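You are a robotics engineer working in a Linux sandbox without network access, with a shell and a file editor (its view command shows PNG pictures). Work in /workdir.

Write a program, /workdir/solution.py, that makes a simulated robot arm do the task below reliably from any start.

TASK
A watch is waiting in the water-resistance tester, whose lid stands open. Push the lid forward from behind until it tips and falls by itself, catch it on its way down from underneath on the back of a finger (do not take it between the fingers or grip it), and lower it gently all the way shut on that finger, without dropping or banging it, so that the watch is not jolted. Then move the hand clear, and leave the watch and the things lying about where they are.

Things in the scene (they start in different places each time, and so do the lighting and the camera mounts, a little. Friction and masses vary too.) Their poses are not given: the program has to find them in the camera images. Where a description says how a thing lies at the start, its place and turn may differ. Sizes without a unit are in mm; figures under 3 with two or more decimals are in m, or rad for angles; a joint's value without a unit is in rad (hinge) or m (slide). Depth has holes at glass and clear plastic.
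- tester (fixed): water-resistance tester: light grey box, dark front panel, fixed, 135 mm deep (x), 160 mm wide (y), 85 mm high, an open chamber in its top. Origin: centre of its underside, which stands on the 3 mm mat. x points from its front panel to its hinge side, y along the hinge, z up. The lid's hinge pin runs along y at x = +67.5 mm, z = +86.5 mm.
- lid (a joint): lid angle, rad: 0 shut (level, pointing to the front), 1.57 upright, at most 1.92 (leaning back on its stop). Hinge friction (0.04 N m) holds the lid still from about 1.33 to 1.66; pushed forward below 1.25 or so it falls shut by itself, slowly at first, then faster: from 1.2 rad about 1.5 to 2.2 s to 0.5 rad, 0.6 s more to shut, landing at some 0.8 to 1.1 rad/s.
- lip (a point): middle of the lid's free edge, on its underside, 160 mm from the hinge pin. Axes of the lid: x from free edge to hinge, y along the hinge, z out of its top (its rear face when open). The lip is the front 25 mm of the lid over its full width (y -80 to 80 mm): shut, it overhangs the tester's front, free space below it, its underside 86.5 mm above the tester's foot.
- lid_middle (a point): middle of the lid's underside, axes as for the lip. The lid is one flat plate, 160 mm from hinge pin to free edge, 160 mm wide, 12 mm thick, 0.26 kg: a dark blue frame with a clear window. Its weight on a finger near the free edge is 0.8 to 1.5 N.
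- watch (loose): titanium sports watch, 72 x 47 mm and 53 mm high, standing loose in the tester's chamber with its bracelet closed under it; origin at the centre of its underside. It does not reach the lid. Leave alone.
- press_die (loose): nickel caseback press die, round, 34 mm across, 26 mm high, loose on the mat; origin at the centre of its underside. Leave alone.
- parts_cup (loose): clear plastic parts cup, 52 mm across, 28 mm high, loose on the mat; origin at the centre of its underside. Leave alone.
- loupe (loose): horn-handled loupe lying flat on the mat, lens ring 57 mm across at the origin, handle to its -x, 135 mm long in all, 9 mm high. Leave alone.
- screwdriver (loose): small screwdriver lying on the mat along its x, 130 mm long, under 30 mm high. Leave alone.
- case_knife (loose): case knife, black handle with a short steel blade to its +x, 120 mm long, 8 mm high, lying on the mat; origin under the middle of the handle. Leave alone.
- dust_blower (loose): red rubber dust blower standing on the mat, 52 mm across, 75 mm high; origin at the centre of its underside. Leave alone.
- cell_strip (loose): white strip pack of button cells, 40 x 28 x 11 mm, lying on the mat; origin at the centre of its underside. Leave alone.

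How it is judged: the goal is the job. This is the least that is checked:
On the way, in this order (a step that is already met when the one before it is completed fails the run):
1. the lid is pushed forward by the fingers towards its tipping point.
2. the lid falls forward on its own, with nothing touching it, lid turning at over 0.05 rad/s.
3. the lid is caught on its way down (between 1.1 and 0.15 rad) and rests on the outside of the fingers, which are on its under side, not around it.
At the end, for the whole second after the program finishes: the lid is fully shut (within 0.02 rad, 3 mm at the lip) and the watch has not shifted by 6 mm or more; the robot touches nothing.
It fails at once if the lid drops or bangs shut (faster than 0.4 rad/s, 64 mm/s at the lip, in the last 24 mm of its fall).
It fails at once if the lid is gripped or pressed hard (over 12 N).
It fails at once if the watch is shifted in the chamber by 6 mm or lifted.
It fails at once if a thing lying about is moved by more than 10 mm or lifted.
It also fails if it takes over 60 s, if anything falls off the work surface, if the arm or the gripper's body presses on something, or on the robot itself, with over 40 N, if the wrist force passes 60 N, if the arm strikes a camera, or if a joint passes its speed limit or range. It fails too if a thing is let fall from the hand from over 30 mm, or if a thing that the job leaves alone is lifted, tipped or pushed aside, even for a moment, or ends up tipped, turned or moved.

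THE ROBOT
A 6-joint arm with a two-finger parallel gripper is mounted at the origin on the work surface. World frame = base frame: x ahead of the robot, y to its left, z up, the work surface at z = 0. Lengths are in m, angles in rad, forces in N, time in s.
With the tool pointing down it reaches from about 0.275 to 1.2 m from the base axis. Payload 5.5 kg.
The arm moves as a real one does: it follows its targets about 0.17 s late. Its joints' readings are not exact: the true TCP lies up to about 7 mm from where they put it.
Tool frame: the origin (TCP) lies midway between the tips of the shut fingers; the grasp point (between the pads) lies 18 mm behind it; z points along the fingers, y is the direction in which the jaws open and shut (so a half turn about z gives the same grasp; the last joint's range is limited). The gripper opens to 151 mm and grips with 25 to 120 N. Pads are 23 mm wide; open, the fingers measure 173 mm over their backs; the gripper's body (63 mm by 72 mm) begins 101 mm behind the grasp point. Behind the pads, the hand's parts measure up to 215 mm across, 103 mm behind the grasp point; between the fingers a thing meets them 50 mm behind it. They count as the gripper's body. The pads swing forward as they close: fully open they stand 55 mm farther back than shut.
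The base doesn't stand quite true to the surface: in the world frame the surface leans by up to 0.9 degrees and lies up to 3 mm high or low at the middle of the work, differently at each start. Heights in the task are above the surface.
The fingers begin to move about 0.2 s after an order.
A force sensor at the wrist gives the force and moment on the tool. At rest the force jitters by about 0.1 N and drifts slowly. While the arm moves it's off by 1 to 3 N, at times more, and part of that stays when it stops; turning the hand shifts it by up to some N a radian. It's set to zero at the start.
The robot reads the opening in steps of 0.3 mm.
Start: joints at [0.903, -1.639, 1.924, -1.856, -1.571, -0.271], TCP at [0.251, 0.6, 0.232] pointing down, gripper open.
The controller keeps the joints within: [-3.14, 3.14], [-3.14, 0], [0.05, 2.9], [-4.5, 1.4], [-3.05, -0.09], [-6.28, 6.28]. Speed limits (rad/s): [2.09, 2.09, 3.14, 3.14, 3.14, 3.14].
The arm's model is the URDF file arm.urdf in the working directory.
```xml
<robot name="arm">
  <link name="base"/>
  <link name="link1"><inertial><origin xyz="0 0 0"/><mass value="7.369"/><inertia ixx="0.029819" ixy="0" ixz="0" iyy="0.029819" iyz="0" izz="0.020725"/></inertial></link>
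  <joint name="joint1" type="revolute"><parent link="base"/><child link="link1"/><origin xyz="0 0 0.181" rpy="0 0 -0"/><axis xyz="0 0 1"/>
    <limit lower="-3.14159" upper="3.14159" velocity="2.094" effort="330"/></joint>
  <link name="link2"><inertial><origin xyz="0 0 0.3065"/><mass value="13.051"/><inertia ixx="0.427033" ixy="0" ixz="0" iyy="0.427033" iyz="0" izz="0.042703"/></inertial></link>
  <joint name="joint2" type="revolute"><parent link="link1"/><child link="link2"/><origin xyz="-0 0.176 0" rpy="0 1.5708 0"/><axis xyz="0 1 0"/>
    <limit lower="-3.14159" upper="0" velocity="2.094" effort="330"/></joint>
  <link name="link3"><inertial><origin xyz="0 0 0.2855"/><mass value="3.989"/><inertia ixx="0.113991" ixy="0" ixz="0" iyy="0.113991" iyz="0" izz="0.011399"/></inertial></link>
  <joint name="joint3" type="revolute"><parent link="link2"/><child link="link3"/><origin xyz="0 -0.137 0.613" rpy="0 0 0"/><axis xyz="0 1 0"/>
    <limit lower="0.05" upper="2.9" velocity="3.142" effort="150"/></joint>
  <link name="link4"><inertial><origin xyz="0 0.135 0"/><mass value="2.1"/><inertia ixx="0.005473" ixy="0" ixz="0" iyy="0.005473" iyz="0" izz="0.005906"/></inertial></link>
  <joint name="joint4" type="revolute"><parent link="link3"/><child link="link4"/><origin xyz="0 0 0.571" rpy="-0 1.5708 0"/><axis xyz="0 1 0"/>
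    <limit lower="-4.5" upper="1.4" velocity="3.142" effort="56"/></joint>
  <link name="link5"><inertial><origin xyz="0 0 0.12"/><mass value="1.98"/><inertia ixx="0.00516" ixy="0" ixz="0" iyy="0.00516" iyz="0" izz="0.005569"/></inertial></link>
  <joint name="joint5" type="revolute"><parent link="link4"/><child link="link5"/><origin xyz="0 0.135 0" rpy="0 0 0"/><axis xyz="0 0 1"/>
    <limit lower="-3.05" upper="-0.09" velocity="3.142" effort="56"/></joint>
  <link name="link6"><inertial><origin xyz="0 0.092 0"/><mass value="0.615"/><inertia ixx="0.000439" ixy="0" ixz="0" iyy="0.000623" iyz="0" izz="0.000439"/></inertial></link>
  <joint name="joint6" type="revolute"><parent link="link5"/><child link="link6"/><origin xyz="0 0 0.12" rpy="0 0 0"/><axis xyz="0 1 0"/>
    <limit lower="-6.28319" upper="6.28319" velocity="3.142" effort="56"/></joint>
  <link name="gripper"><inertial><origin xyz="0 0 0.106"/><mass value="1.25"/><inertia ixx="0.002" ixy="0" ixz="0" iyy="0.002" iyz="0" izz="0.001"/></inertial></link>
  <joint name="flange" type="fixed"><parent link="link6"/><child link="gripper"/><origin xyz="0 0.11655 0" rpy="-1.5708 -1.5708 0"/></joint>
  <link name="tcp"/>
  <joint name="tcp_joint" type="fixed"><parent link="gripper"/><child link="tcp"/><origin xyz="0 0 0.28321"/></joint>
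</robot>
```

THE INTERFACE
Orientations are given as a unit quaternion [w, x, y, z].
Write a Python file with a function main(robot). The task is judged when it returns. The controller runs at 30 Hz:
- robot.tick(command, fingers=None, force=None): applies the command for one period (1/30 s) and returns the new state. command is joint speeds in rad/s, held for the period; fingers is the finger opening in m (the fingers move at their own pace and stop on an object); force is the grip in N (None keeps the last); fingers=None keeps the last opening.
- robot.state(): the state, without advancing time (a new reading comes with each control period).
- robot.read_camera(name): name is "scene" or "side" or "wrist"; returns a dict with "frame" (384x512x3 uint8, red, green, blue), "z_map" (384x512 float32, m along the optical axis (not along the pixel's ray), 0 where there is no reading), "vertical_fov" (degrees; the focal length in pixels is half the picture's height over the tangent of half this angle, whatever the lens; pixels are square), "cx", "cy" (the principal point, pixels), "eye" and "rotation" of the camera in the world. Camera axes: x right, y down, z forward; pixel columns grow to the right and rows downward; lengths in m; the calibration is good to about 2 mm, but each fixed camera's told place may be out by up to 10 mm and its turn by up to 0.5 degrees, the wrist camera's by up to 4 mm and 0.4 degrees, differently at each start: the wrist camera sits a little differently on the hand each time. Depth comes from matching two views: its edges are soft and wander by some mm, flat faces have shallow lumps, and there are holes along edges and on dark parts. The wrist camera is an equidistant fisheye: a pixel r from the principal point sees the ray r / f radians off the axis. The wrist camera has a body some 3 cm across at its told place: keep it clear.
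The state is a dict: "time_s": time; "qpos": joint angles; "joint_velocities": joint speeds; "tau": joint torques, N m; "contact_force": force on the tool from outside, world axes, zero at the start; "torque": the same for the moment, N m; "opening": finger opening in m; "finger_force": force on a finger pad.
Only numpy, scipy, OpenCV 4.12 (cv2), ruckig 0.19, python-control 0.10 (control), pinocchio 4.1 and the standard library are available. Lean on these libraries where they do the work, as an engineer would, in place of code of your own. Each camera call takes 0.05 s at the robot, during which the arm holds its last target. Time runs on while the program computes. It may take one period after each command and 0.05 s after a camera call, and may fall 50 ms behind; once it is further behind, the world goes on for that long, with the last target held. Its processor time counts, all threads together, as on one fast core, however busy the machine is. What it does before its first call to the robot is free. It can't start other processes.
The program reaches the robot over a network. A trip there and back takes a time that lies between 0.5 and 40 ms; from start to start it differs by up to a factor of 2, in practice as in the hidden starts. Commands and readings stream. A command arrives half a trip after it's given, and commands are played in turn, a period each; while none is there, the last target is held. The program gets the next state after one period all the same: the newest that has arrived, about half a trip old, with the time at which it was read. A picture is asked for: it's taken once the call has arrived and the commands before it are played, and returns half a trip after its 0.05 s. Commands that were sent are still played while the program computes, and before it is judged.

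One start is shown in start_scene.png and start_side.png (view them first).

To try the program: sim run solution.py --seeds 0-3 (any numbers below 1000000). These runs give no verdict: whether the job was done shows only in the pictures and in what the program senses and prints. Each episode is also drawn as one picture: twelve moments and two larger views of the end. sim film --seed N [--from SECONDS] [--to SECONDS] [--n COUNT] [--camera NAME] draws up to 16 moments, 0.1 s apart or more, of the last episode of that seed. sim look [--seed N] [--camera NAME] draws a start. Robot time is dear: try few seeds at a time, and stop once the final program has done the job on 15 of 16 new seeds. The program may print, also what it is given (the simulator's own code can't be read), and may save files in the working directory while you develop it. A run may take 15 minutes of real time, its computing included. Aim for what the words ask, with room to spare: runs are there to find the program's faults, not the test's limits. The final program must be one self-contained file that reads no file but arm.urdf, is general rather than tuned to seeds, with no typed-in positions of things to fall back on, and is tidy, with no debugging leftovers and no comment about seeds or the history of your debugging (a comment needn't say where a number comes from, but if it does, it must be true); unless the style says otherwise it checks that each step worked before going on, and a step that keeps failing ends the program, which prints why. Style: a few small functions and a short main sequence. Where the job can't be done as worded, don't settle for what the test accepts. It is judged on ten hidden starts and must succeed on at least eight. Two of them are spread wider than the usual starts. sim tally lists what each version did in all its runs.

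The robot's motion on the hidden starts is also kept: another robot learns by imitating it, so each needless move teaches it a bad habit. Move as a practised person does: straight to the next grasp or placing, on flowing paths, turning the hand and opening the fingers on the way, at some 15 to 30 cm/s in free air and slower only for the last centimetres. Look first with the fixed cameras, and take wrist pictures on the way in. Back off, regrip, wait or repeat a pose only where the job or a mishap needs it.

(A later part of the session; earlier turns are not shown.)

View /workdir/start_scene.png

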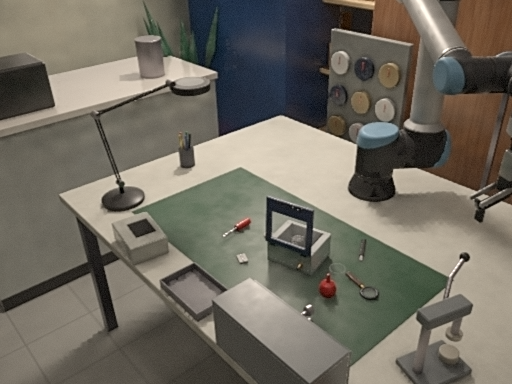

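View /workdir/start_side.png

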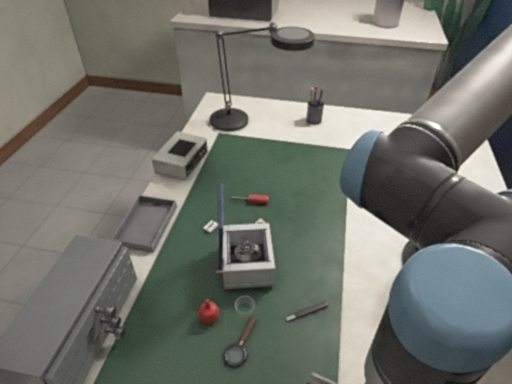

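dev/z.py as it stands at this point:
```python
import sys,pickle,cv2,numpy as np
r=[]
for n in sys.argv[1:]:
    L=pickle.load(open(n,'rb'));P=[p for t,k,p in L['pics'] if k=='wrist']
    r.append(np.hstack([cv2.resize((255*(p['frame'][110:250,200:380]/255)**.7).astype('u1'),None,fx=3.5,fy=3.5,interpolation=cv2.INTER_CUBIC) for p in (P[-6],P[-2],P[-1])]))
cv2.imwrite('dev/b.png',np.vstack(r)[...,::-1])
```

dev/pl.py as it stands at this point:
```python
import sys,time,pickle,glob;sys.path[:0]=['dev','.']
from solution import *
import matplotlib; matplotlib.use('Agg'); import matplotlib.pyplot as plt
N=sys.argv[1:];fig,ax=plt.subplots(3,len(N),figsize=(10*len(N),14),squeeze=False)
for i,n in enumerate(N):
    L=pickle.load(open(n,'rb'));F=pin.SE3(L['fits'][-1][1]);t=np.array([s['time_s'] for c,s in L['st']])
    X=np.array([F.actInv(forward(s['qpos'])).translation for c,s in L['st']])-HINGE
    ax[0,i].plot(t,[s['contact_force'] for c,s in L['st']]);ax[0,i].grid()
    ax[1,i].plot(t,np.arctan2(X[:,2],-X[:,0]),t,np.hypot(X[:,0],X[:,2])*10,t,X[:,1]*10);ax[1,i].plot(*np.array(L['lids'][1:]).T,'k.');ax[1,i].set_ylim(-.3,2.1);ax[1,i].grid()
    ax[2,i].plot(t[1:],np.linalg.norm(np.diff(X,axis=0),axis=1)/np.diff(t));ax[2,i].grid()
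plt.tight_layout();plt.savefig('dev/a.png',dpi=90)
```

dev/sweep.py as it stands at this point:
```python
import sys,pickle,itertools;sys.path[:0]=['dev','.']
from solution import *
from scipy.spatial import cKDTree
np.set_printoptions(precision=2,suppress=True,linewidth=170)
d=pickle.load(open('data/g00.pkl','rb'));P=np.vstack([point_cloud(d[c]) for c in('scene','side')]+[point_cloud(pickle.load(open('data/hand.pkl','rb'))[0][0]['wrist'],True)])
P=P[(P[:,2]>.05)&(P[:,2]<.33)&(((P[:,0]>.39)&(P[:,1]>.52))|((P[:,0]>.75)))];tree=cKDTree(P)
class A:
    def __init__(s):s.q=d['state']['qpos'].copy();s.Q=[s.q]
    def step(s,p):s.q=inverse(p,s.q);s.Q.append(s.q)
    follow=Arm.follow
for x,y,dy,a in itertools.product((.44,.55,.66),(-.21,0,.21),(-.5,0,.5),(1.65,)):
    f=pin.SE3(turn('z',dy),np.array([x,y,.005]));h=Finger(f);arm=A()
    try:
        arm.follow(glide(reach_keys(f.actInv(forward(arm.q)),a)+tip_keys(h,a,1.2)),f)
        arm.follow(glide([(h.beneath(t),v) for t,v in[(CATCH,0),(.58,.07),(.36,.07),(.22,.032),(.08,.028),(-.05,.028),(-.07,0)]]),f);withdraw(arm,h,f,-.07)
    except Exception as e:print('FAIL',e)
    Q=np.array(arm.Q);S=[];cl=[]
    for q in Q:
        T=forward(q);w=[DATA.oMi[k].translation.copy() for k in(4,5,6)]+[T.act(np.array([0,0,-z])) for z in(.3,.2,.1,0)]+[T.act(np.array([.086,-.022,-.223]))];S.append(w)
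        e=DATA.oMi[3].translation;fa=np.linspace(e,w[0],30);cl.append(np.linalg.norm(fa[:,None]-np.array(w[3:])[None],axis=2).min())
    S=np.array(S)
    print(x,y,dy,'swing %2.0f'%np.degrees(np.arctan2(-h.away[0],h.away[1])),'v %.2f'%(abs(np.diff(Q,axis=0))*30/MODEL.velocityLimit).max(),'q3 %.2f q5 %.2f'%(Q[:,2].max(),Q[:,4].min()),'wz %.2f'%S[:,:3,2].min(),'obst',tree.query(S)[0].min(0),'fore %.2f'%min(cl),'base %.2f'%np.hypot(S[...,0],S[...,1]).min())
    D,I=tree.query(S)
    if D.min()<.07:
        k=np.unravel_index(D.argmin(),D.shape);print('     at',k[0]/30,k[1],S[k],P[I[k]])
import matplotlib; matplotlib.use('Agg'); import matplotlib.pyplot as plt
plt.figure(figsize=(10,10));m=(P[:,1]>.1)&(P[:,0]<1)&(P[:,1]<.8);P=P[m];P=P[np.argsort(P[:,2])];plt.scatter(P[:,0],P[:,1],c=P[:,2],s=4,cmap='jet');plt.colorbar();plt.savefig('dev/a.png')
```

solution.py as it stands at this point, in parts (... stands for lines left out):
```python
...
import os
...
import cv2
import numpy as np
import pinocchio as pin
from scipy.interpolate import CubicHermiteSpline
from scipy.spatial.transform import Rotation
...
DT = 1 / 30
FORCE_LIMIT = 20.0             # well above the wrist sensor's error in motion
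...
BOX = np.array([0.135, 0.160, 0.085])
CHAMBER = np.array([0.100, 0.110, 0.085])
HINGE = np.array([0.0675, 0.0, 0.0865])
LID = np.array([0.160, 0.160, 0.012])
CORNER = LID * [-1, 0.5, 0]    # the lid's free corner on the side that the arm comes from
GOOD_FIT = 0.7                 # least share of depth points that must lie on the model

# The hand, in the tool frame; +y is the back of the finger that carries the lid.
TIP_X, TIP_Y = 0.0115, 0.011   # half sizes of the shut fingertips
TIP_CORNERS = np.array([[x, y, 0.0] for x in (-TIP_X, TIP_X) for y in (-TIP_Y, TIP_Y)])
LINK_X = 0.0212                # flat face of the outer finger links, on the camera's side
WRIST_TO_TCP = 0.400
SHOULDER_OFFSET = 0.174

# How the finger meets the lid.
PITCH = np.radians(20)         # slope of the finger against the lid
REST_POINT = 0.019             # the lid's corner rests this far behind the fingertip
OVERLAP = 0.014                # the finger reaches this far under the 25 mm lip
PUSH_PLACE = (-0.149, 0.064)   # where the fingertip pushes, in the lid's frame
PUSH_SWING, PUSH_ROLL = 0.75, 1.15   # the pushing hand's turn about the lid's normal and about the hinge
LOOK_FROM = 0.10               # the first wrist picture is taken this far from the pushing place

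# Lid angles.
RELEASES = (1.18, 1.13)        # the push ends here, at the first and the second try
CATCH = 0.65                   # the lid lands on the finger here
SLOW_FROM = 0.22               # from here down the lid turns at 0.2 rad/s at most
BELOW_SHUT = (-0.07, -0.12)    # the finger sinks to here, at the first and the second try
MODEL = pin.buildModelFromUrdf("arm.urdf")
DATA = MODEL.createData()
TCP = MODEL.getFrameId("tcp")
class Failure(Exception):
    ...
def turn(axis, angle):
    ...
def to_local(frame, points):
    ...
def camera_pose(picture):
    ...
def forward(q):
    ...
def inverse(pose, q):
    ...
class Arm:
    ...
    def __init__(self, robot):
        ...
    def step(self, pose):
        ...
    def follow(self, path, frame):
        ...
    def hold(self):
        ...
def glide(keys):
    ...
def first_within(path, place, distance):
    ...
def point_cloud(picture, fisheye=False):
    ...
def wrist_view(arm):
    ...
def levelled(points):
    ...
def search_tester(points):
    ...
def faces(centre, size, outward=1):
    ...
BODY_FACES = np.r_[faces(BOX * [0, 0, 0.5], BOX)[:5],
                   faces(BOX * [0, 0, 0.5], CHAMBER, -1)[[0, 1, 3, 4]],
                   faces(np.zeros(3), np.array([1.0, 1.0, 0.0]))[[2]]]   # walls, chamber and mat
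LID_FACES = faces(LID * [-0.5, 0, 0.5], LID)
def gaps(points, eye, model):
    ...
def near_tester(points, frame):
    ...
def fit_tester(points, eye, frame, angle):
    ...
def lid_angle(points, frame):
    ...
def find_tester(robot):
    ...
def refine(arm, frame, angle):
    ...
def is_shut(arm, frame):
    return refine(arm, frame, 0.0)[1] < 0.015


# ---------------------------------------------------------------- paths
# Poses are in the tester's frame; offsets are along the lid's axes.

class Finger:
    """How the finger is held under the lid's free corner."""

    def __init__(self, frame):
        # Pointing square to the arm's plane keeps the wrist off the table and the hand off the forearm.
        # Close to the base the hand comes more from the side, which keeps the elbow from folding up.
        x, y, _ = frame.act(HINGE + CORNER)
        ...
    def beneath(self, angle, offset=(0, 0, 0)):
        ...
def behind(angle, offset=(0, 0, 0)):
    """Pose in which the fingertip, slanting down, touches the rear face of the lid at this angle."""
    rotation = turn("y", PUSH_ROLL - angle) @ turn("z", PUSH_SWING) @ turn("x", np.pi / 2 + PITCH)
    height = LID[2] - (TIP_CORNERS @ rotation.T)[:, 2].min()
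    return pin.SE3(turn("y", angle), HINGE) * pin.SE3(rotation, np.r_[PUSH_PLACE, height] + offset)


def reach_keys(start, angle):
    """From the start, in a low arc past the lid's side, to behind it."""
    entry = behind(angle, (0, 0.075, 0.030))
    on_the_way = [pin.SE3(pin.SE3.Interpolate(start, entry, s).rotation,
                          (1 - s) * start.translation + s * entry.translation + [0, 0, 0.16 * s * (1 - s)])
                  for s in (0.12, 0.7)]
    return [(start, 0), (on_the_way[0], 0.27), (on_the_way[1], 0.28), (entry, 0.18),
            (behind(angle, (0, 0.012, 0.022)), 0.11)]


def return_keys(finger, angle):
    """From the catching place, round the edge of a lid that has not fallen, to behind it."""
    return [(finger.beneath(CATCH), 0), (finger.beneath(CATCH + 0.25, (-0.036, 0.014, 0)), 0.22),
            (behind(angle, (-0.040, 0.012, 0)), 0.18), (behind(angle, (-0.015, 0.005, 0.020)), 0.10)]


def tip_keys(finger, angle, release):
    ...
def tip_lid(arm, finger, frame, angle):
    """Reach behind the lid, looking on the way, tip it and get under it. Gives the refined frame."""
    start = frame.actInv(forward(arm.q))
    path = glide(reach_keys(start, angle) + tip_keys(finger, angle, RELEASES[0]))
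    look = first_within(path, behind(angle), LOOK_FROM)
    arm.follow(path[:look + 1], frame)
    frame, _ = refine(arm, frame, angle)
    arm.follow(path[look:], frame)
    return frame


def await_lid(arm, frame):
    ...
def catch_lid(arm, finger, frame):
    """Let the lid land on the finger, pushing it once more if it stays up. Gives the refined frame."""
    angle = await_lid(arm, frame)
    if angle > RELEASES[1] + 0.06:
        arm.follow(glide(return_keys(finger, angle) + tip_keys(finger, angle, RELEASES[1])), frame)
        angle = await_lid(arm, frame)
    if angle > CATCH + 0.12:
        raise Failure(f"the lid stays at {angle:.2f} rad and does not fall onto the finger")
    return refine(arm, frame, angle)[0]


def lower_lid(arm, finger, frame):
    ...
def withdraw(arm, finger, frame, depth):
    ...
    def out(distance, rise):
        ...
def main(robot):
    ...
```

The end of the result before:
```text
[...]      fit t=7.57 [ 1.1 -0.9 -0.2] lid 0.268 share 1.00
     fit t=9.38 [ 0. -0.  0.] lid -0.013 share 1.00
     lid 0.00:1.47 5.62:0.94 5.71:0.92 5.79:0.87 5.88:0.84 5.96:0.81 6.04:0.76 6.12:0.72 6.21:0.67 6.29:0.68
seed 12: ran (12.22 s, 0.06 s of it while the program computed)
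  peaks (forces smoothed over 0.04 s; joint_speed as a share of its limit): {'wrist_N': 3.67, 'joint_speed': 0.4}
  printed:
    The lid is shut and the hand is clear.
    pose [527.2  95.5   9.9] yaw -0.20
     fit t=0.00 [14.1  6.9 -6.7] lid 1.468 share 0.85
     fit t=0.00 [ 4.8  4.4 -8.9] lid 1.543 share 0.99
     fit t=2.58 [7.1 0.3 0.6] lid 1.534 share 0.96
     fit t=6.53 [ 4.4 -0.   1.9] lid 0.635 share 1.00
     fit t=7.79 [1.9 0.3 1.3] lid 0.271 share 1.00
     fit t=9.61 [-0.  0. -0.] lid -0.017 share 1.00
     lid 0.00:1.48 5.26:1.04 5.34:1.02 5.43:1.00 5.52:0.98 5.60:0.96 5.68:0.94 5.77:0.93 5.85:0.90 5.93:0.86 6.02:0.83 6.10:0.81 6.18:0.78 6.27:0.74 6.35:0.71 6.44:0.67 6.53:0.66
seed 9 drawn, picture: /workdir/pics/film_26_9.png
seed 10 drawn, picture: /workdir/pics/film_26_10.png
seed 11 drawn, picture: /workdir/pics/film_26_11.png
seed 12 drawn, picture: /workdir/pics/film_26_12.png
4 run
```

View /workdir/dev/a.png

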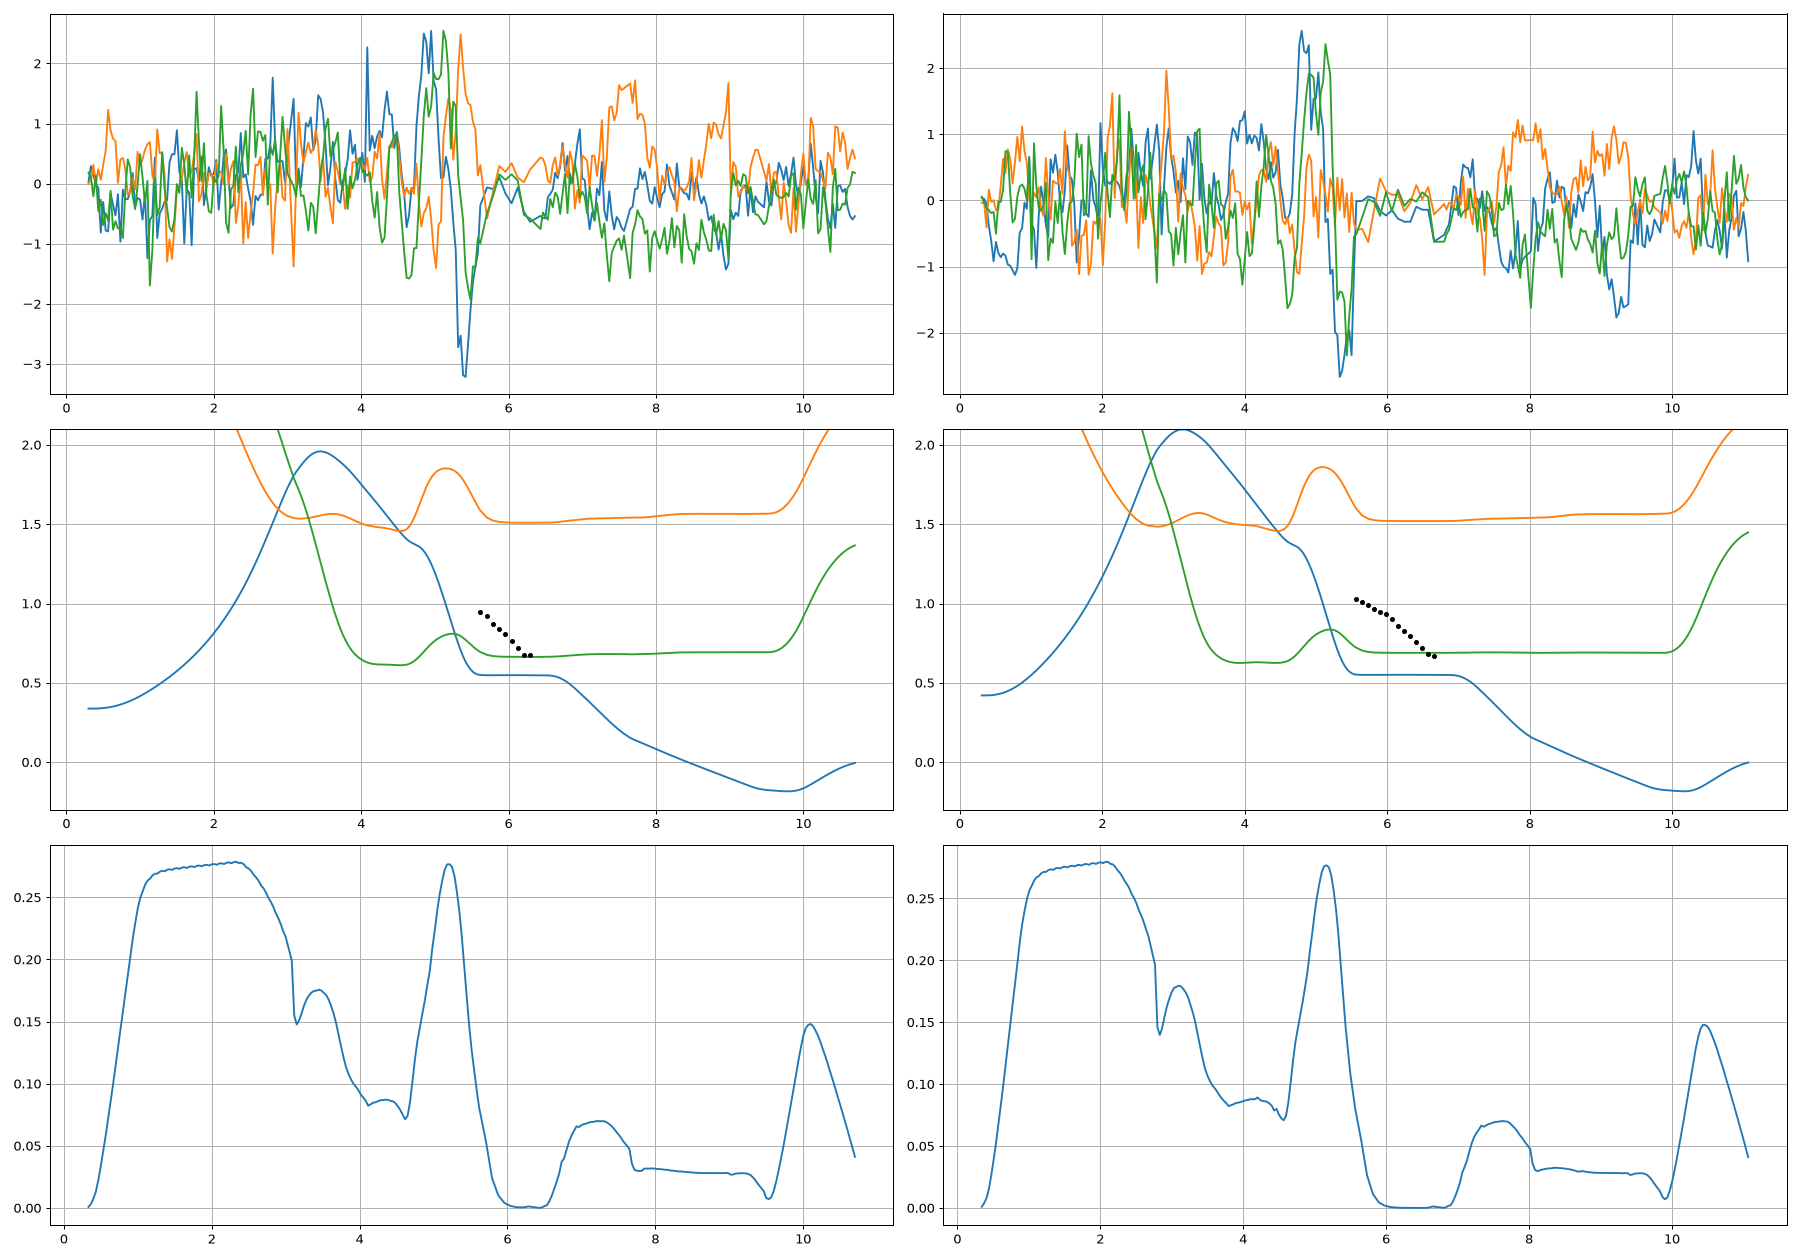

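```bash
cd /workdir; sed -i 's/(.44,.55,.66),(-.21,0,.21),(-.5,0,.5)/(.38,.43,.5),(-.2,-.1,0,.2),(-.45,0,.25,.45)/' dev/sweep.py; python dev/sweep.py | sed 's/obst.*\]//'
```

```text
0.38 -0.2 -0.45 swing 36 v 0.41 q3 2.76 q5 -2.80 wz 0.18  fore 0.13 base 0.22
0.38 -0.2 0 swing  2 v 0.63 q3 2.80 q5 -2.76 wz 0.20  fore 0.13 base 0.16
0.38 -0.2 0.25 swing -0 v 1.27 q3 3.05 q5 -2.79 wz 0.16  fore 0.10 base 0.06
FAIL the hand's path is out of reach
0.38 -0.2 0.45 swing -0 v 2.61 q3 2.77 q5 -2.31 wz 0.40  fore 0.16 base 0.04
0.38 -0.1 -0.45 swing 53 v 0.37 q3 2.75 q5 -2.80 wz 0.18  fore 0.13 base 0.23
0.38 -0.1 0 swing 21 v 0.56 q3 2.78 q5 -2.75 wz 0.19  fore 0.13 base 0.19
0.38 -0.1 0.25 swing  1 v 0.74 q3 2.80 q5 -2.73 wz 0.20  fore 0.13 base 0.14
0.38 -0.1 0.45 swing -0 v 0.78 q3 3.02 q5 -2.79 wz 0.20  fore 0.13 base 0.06
0.38 0 -0.45 swing 69 v 0.42 q3 2.72 q5 -2.82 wz 0.17  fore 0.13 base 0.25
0.38 0 0 swing 40 v 0.44 q3 2.76 q5 -2.76 wz 0.18  fore 0.13 base 0.21
0.38 0 0.25 swing 22 v 0.57 q3 2.77 q5 -2.73 wz 0.19  fore 0.13 base 0.18
0.38 0 0.45 swing  6 v 0.72 q3 2.79 q5 -2.71 wz 0.20  fore 0.13 base 0.15
0.38 0.2 -0.45 swing 69 v 0.42 q3 2.28 q5 -2.67 wz 0.17  fore 0.14 base 0.45
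0.38 0.2 0 swing 69 v 0.40 q3 2.70 q5 -2.85 wz 0.17  fore 0.13 base 0.27
0.38 0.2 0.25 swing 54 v 0.35 q3 2.73 q5 -2.83 wz 0.18  fore 0.13 base 0.24
     at 1.4666666666666666 7 [0.44 0.58 0.33] [0.45 0.61 0.28]
0.38 0.2 0.45 swing 41 v 0.39 q3 2.75 q5 -2.81 wz 0.18  fore 0.13 base 0.23
0.43 -0.2 -0.45 swing 38 v 0.36 q3 2.73 q5 -2.83 wz 0.18  fore 0.13 base 0.25
0.43 -0.2 0 swing  5 v 0.51 q3 2.78 q5 -2.79 wz 0.20  fore 0.13 base 0.20
0.43 -0.2 0.25 swing -0 v 0.74 q3 2.96 q5 -2.79 wz 0.15  fore 0.12 base 0.10
FAIL the hand's path is out of reach
0.43 -0.2 0.45 swing -0 v 2.07 q3 3.11 q5 -2.31 wz 0.23  fore 0.16 base 0.04
0.43 -0.1 -0.45 swing 52 v 0.36 q3 2.73 q5 -2.83 wz 0.18  fore 0.13 base 0.25
0.43 -0.1 0 swing 21 v 0.48 q3 2.77 q5 -2.79 wz 0.19  fore 0.13 base 0.21
0.43 -0.1 0.25 swing  2 v 0.60 q3 2.80 q5 -2.77 wz 0.20  fore 0.13 base 0.17
0.43 -0.1 0.45 swing -0 v 0.86 q3 2.99 q5 -2.79 wz 0.18  fore 0.13 base 0.09
0.43 0 -0.45 swing 67 v 0.40 q3 2.71 q5 -2.85 wz 0.17  fore 0.13 base 0.26
0.43 0 0 swing 38 v 0.40 q3 2.75 q5 -2.81 wz 0.18  fore 0.13 base 0.23
0.43 0 0.25 swing 20 v 0.50 q3 2.77 q5 -2.78 wz 0.19  fore 0.13 base 0.20
0.43 0 0.45 swing  5 v 0.61 q3 2.80 q5 -2.76 wz 0.20  fore 0.13 base 0.17
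0.43 0.2 -0.45 swing 69 v 0.39 q3 2.28 q5 -2.73 wz 0.17  fore 0.13 base 0.49
0.43 0.2 0 swing 65 v 0.43 q3 2.67 q5 -2.85 wz 0.17  fore 0.13 base 0.28
0.43 0.2 0.25 swing 49 v 0.38 q3 2.71 q5 -2.84 wz 0.18  fore 0.13 base 0.26
0.43 0.2 0.45 swing 36 v 0.37 q3 2.73 q5 -2.83 wz 0.18  fore 0.13 base 0.25
0.5 -0.2 -0.45 swing 40 v 0.42 q3 2.66 q5 -2.84 wz 0.18  fore 0.13 base 0.29
0.5 -0.2 0 swing  8 v 0.46 q3 2.72 q5 -2.80 wz 0.19  fore 0.13 base 0.25
0.5 -0.2 0.25 swing -0 v 0.75 q3 2.84 q5 -2.79 wz 0.15  fore 0.13 base 0.17
0.5 -0.2 0.45 swing -0 v 0.86 q3 2.99 q5 -2.65 wz 0.10  fore 0.07 base 0.09
0.5 -0.1 -0.45 swing 52 v 0.42 q3 2.66 q5 -2.85 wz 0.18  fore 0.13 base 0.29
0.5 -0.1 0 swing 22 v 0.40 q3 2.72 q5 -2.82 wz 0.19  fore 0.13 base 0.25
0.5 -0.1 0.25 swing  4 v 0.46 q3 2.76 q5 -2.80 wz 0.20  fore 0.13 base 0.21
0.5 -0.1 0.45 swing -0 v 0.73 q3 2.89 q5 -2.79 wz 0.15  fore 0.12 base 0.14
0.5 0 -0.45 swing 65 v 0.45 q3 2.64 q5 -2.86 wz 0.17  fore 0.13 base 0.30
0.5 0 0 swing 36 v 0.37 q3 2.71 q5 -2.83 wz 0.18  fore 0.13 base 0.26
0.5 0 0.25 swing 18 v 0.42 q3 2.73 q5 -2.81 wz 0.19  fore 0.13 base 0.24
0.5 0 0.45 swing  4 v 0.48 q3 2.77 q5 -2.79 wz 0.20  fore 0.13 base 0.21
0.5 0.2 -0.45 swing 69 v 0.39 q3 2.28 q5 -2.79 wz 0.17  fore 0.13 base 0.49
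0.5 0.2 0 swing 59 v 0.46 q3 2.60 q5 -2.85 wz 0.17  fore 0.13 base 0.32
0.5 0.2 0.25 swing 44 v 0.43 q3 2.65 q5 -2.84 wz 0.18  fore 0.13 base 0.29
0.5 0.2 0.45 swing 30 v 0.41 q3 2.68 q5 -2.83 wz 0.18  fore 0.13 base 0.28
     at 1.6666666666666667 7 [0.48 0.59 0.34] [0.46 0.61 0.28]
```

```bash
cd /workdir; python - <<'E'
s=open('solution.py').read()
a=s.index("class Finger");b=s.index("def reach_keys")
s=s[:a]+'''def hand_rotation(swing):
    """The hand against the lid: from its side at no swing, from its free edge at a quarter turn."""
    return turn("z", swing) @ turn("x", np.pi / 2 + PITCH)


class Finger:
    """Poses of the hand at the lid's free corner."""

    def __init__(self, frame):
        # Pointing square to the arm's plane keeps the wrist off the table and the hand off the forearm.
        # Close to the base the hand comes more from the side, which keeps the elbow from folding up.
        x, y, _ = frame.act(HINGE + CORNER)
        sideways = WRIST_TO_TCP * np.cos(PITCH) - SHOULDER_OFFSET
        arm_plane = np.arctan2(y, x) + np.arcsin(min(sideways / np.hypot(x, y), 0.42))
        yaw = np.arctan2(frame.rotation[1, 0], frame.rotation[0, 0])
        self.swing = np.clip(arm_plane - yaw, *SWING_RANGE)
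        self.push_swing = min(PUSH_SWING, self.swing + 0.6)
        self.away = turn("z", max(self.swing, 0.2))[:, 1]

    def behind(self, angle, offset=(0, 0, 0)):
        """The fingertip, slanting down, touches the rear face of the lid at this angle."""
        rotation = turn("y", PUSH_ROLL - angle) @ hand_rotation(self.push_swing)
        height = LID[2] - (TIP_CORNERS @ rotation.T)[:, 2].min()
        return pin.SE3(turn("y", angle), HINGE) * pin.SE3(rotation, np.r_[PUSH_PLACE, height] + offset)

    def beneath(self, angle, offset=(0, 0, 0)):
        """The lid, at this angle, lies on the back of the finger."""
        rotation = hand_rotation(np.interp(angle, [BELOW_SHUT[0], PUSH_ROLL], [self.swing, self.push_swing]))
        place = CORNER - rotation @ [0, TIP_Y, -REST_POINT]
        place[0] = CORNER[0] + OVERLAP - (TIP_CORNERS @ rotation.T)[:, 0].max()
        return pin.SE3(turn("y", angle), HINGE) * pin.SE3(rotation, place + offset)


'''+s[b:]
h,t=s.split("def reach_keys");t=t.replace("behind(","finger.behind(")
s=h+"def reach_keys"+t
s=s.replace("reach_keys(start","reach_keys(finger, start")
s=s.replace("""TIP_CORNERS = np.array([[x, y, 0.0] for x in (-TIP_X, TIP_X) for y in (-TIP_Y, TIP_Y)])""","""TIP_CORNERS = np.array([[x, y, z] for x in (-TIP_X, TIP_X) for y in (-TIP_Y, TIP_Y) for z in (0, -0.02)])""")
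s=s.replace("PUSH_SWING, PUSH_ROLL = 0.75, 1.15   # the pushing hand's turn about the lid's normal and about the hinge\n","SWING_RANGE = (-0.35, 1.2)     # the hand's turn about the lid's normal as the lid shuts\nPUSH_SWING = 0.75              # the most of that turn while it pushes\nPUSH_ROLL = 1.15               # the hand's turn about the hinge while it pushes\n")
s=s.replace("""    return [(finger.beneath(CATCH), 0), (finger.beneath(CATCH + 0.25, (-0.036, 0.014, 0)), 0.22),
            (finger.behind(angle, (-0.040, 0.012, 0)), 0.18), (finger.behind(angle, (-0.015, 0.005, 0.020)), 0.10)]""","""    return [(finger.beneath(CATCH), 0),
            (finger.beneath(CATCH + 0.25, (-0.036, 0.014, 0)), 0.22),
            (finger.behind(angle, (-0.040, 0.012, 0)), 0.18),
            (finger.behind(angle, (-0.015, 0.005, 0.020)), 0.10)]""")
s=s.replace("RELEASES[1] + 0.06","RELEASES[1] + 0.07")
open('solution.py','w').write(s)
E
sed -i 's/reach_keys(f.act/reach_keys(h,f.act/' dev/sweep.py;  python dev/sweep.py | sed 's/obst.*\]//' | grep -E 'FAIL|swing +-|at|swing +[0-9] '
sed 's/(.38,.43,.5),(-.2,-.1,0,.2),(-.45,0,.25,.45)/(.56,.64),(-.2,-.1,0,.1,.2),(-.45,0,.45)/' dev/sweep.py > dev/sw2.py; python dev/sw2.py
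rm data/r_*; (cat solution.py; echo "SWING_RANGE=(-.35,-.35)"; cat dev/log.py) > dev/lo.py; sim run dev/lo.py --seeds 10; (cat solution.py; echo "SWING_RANGE=(1.2,1.2)"; cat dev/log.py) > dev/hi.py; sim run dev/hi.py --seeds 5; python dev/z.py data/r_*; python dev/pl.py data/r_*
```

View /workdir/dev/b.png

View /workdir/dev/a.png

```text
     at 1.4666666666666666 7 [0.44 0.58 0.33] [0.45 0.61 0.28]
     at 1.6666666666666667 7 [0.48 0.59 0.34] [0.46 0.61 0.28]
0.56 -0.2 -0.45 swing 39 v 0.45 q3 2.57 q5 -2.84 wz 0.17 obst [0.43 0.38 0.28 0.31 0.23 0.17 0.17 0.2 ] fore 0.13 base 0.34
0.56 -0.2 0 swing 11 v 0.51 q3 2.64 q5 -2.81 wz 0.18 obst [0.43 0.41 0.32 0.31 0.23 0.18 0.17 0.2 ] fore 0.13 base 0.30
0.56 -0.2 0.45 swing 11 v 0.60 q3 2.77 q5 -2.83 wz 0.18 obst [0.42 0.31 0.26 0.28 0.23 0.18 0.17 0.17] fore 0.13 base 0.22
0.56 -0.1 -0.45 swing 50 v 0.45 q3 2.58 q5 -2.85 wz 0.17 obst [0.43 0.35 0.27 0.3  0.22 0.17 0.16 0.19] fore 0.13 base 0.33
0.56 -0.1 0 swing 22 v 0.44 q3 2.66 q5 -2.82 wz 0.18 obst [0.43 0.41 0.32 0.3  0.22 0.17 0.16 0.19] fore 0.13 base 0.29
0.56 -0.1 0.45 swing 11 v 0.51 q3 2.72 q5 -2.80 wz 0.19 obst [0.4  0.3  0.25 0.27 0.22 0.17 0.16 0.16] fore 0.13 base 0.25
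0.56 0 -0.45 swing 61 v 0.47 q3 2.55 q5 -2.85 wz 0.17 obst [0.4  0.32 0.22 0.28 0.22 0.16 0.15 0.18] fore 0.13 base 0.35
0.56 0 0 swing 35 v 0.43 q3 2.65 q5 -2.83 wz 0.17 obst [0.43 0.38 0.28 0.29 0.22 0.15 0.15 0.18] fore 0.13 base 0.30
0.56 0 0.45 swing 11 v 0.49 q3 2.69 q5 -2.80 wz 0.19 obst [0.4  0.31 0.27 0.26 0.22 0.16 0.15 0.16] fore 0.13 base 0.26
0.56 0.1 -0.45 swing 69 v 0.48 q3 2.48 q5 -2.86 wz 0.17 obst [0.33 0.28 0.17 0.2  0.21 0.14 0.13 0.18] fore 0.13 base 0.39
0.56 0.1 0 swing 45 v 0.45 q3 2.60 q5 -2.84 wz 0.17 obst [0.4  0.34 0.24 0.25 0.2  0.14 0.13 0.17] fore 0.13 base 0.32
0.56 0.1 0.45 swing 16 v 0.46 q3 2.66 q5 -2.81 wz 0.18 obst [0.37 0.3  0.26 0.23 0.2  0.14 0.13 0.13] fore 0.13 base 0.28
0.56 0.2 -0.45 swing 69 v 0.43 q3 2.27 q5 -2.83 wz 0.17 obst [0.23 0.23 0.12 0.11 0.16 0.13 0.11 0.1 ] fore 0.13 base 0.50
0.56 0.2 0 swing 53 v 0.47 q3 2.52 q5 -2.85 wz 0.17 obst [0.33 0.31 0.21 0.18 0.19 0.12 0.1  0.12] fore 0.13 base 0.37
0.56 0.2 0.45 swing 26 v 0.45 q3 2.61 q5 -2.82 wz 0.17 obst [0.32 0.28 0.25 0.2  0.17 0.12 0.1  0.09] fore 0.13 base 0.32
0.64 -0.2 -0.45 swing 37 v 0.47 q3 2.43 q5 -2.84 wz 0.17 obst [0.42 0.32 0.26 0.29 0.22 0.17 0.16 0.2 ] fore 0.13 base 0.41
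0.64 -0.2 0 swing 11 v 0.53 q3 2.51 q5 -2.80 wz 0.18 obst [0.43 0.36 0.29 0.31 0.23 0.17 0.16 0.2 ] fore 0.13 base 0.37
0.64 -0.2 0.45 swing 11 v 0.55 q3 2.65 q5 -2.83 wz 0.18 obst [0.37 0.31 0.28 0.26 0.22 0.17 0.16 0.17] fore 0.13 base 0.29
0.64 -0.1 -0.45 swing 47 v 0.47 q3 2.44 q5 -2.84 wz 0.17 obst [0.38 0.31 0.21 0.28 0.22 0.16 0.15 0.19] fore 0.13 base 0.41
0.64 -0.1 0 swing 20 v 0.47 q3 2.52 q5 -2.82 wz 0.17 obst [0.42 0.36 0.25 0.3  0.22 0.16 0.15 0.19] fore 0.13 base 0.36
0.64 -0.1 0.45 swing 11 v 0.54 q3 2.62 q5 -2.80 wz 0.19 obst [0.4  0.29 0.27 0.27 0.21 0.16 0.15 0.16] fore 0.13 base 0.30
0.64 0 -0.45 swing 56 v 0.48 q3 2.42 q5 -2.85 wz 0.17 obst [0.34 0.26 0.18 0.23 0.21 0.15 0.14 0.18] fore 0.13 base 0.42
0.64 0 0 swing 30 v 0.46 q3 2.51 q5 -2.83 wz 0.17 obst [0.39 0.32 0.23 0.28 0.21 0.14 0.13 0.18] fore 0.13 base 0.37
0.64 0 0.45 swing 11 v 0.54 q3 2.59 q5 -2.79 wz 0.18 obst [0.39 0.29 0.28 0.27 0.21 0.15 0.14 0.16] fore 0.13 base 0.32
0.64 0.1 -0.45 swing 64 v 0.50 q3 2.36 q5 -2.86 wz 0.17 obst [0.29 0.22 0.11 0.18 0.2  0.13 0.11 0.17] fore 0.13 base 0.45
0.64 0.1 0 swing 39 v 0.46 q3 2.47 q5 -2.84 wz 0.17 obst [0.35 0.28 0.18 0.22 0.2  0.13 0.1  0.18] fore 0.13 base 0.39
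0.64 0.1 0.45 swing 11 v 0.52 q3 2.54 q5 -2.81 wz 0.18 obst [0.37 0.29 0.25 0.26 0.2  0.13 0.12 0.16] fore 0.13 base 0.35
0.64 0.2 -0.45 swing 69 v 0.49 q3 2.25 q5 -2.86 wz 0.17 obst [0.21 0.17 0.06 0.09 0.17 0.12 0.09 0.11] fore 0.13 base 0.51
     at 6.833333333333333 2 [0.4  0.59 0.31] [0.44 0.61 0.27]
0.64 0.2 0 swing 46 v 0.47 q3 2.40 q5 -2.84 wz 0.17 obst [0.28 0.25 0.14 0.14 0.19 0.11 0.09 0.13] fore 0.13 base 0.43
0.64 0.2 0.45 swing 19 v 0.48 q3 2.48 q5 -2.82 wz 0.18 obst [0.34 0.28 0.21 0.21 0.18 0.11 0.09 0.11] fore 0.13 base 0.39
seed 10: ran (11.83 s, 0.05 s of it while the program computed)
  peaks (forces smoothed over 0.04 s; joint_speed as a share of its limit): {'wrist_N': 2.41, 'joint_speed': 0.54}
  printed:
    The lid is shut and the hand is clear.
    pose [545.8 -72.6   8.1] yaw 0.09
     fit t=0.00 [-4.   9.5 -9.7] lid 1.531 share 0.88
     fit t=0.00 [-4.5 13.1 -7.3] lid 1.555 share 0.95
     fit t=2.87 [ 1.1  0.7 -1.1] lid 1.502 share 1.00
     fit t=6.06 [ 1.5  0.6 -0.1] lid 0.637 share 1.00
     fit t=7.36 [-0.1  0.3 -0.1] lid 0.275 share 1.00
     fit t=9.22 [-0. -0. -0.] lid -0.007 share 1.00
     lid 0.00:1.49 5.55:0.93 5.64:0.88 5.72:0.84 5.81:0.78 5.89:0.73 5.97:0.68 6.06:0.68
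seed 10 drawn, picture: /workdir/pics/film_27_10.png
1 run
seed 5: ran (11.33 s, 0.07 s of it while the program computed)
  peaks (forces smoothed over 0.04 s; joint_speed as a share of its limit): {'wrist_N': 3.78, 'joint_speed': 0.44}
  printed:
    The lid is shut and the hand is clear.
    pose [477.9 140.1   8.3] yaw -0.11
     fit t=0.00 [ 1.1 -4.3 -6.2] lid 1.657 share 0.88
     fit t=0.00 [-1.   2.9 -9.4] lid 1.617 share 0.98
     fit t=2.25 [ 2.1 -1.7 -5.1] lid 1.607 share 0.99
     fit t=5.66 [ 2.7  0.1 -1.8] lid 0.618 share 1.00
     fit t=6.92 [ 1.3  0.7 -0.7] lid 0.267 share 1.00
     fit t=8.72 [-0. -0. -0.] lid 0.000 share 1.00
     lid 0.00:1.55 5.07:0.93 5.16:0.91 5.24:0.86 5.33:0.83 5.41:0.78 5.49:0.74 5.58:0.69 5.66:0.68
seed 5 drawn, picture: /workdir/pics/film_28_5.png
1 run
```

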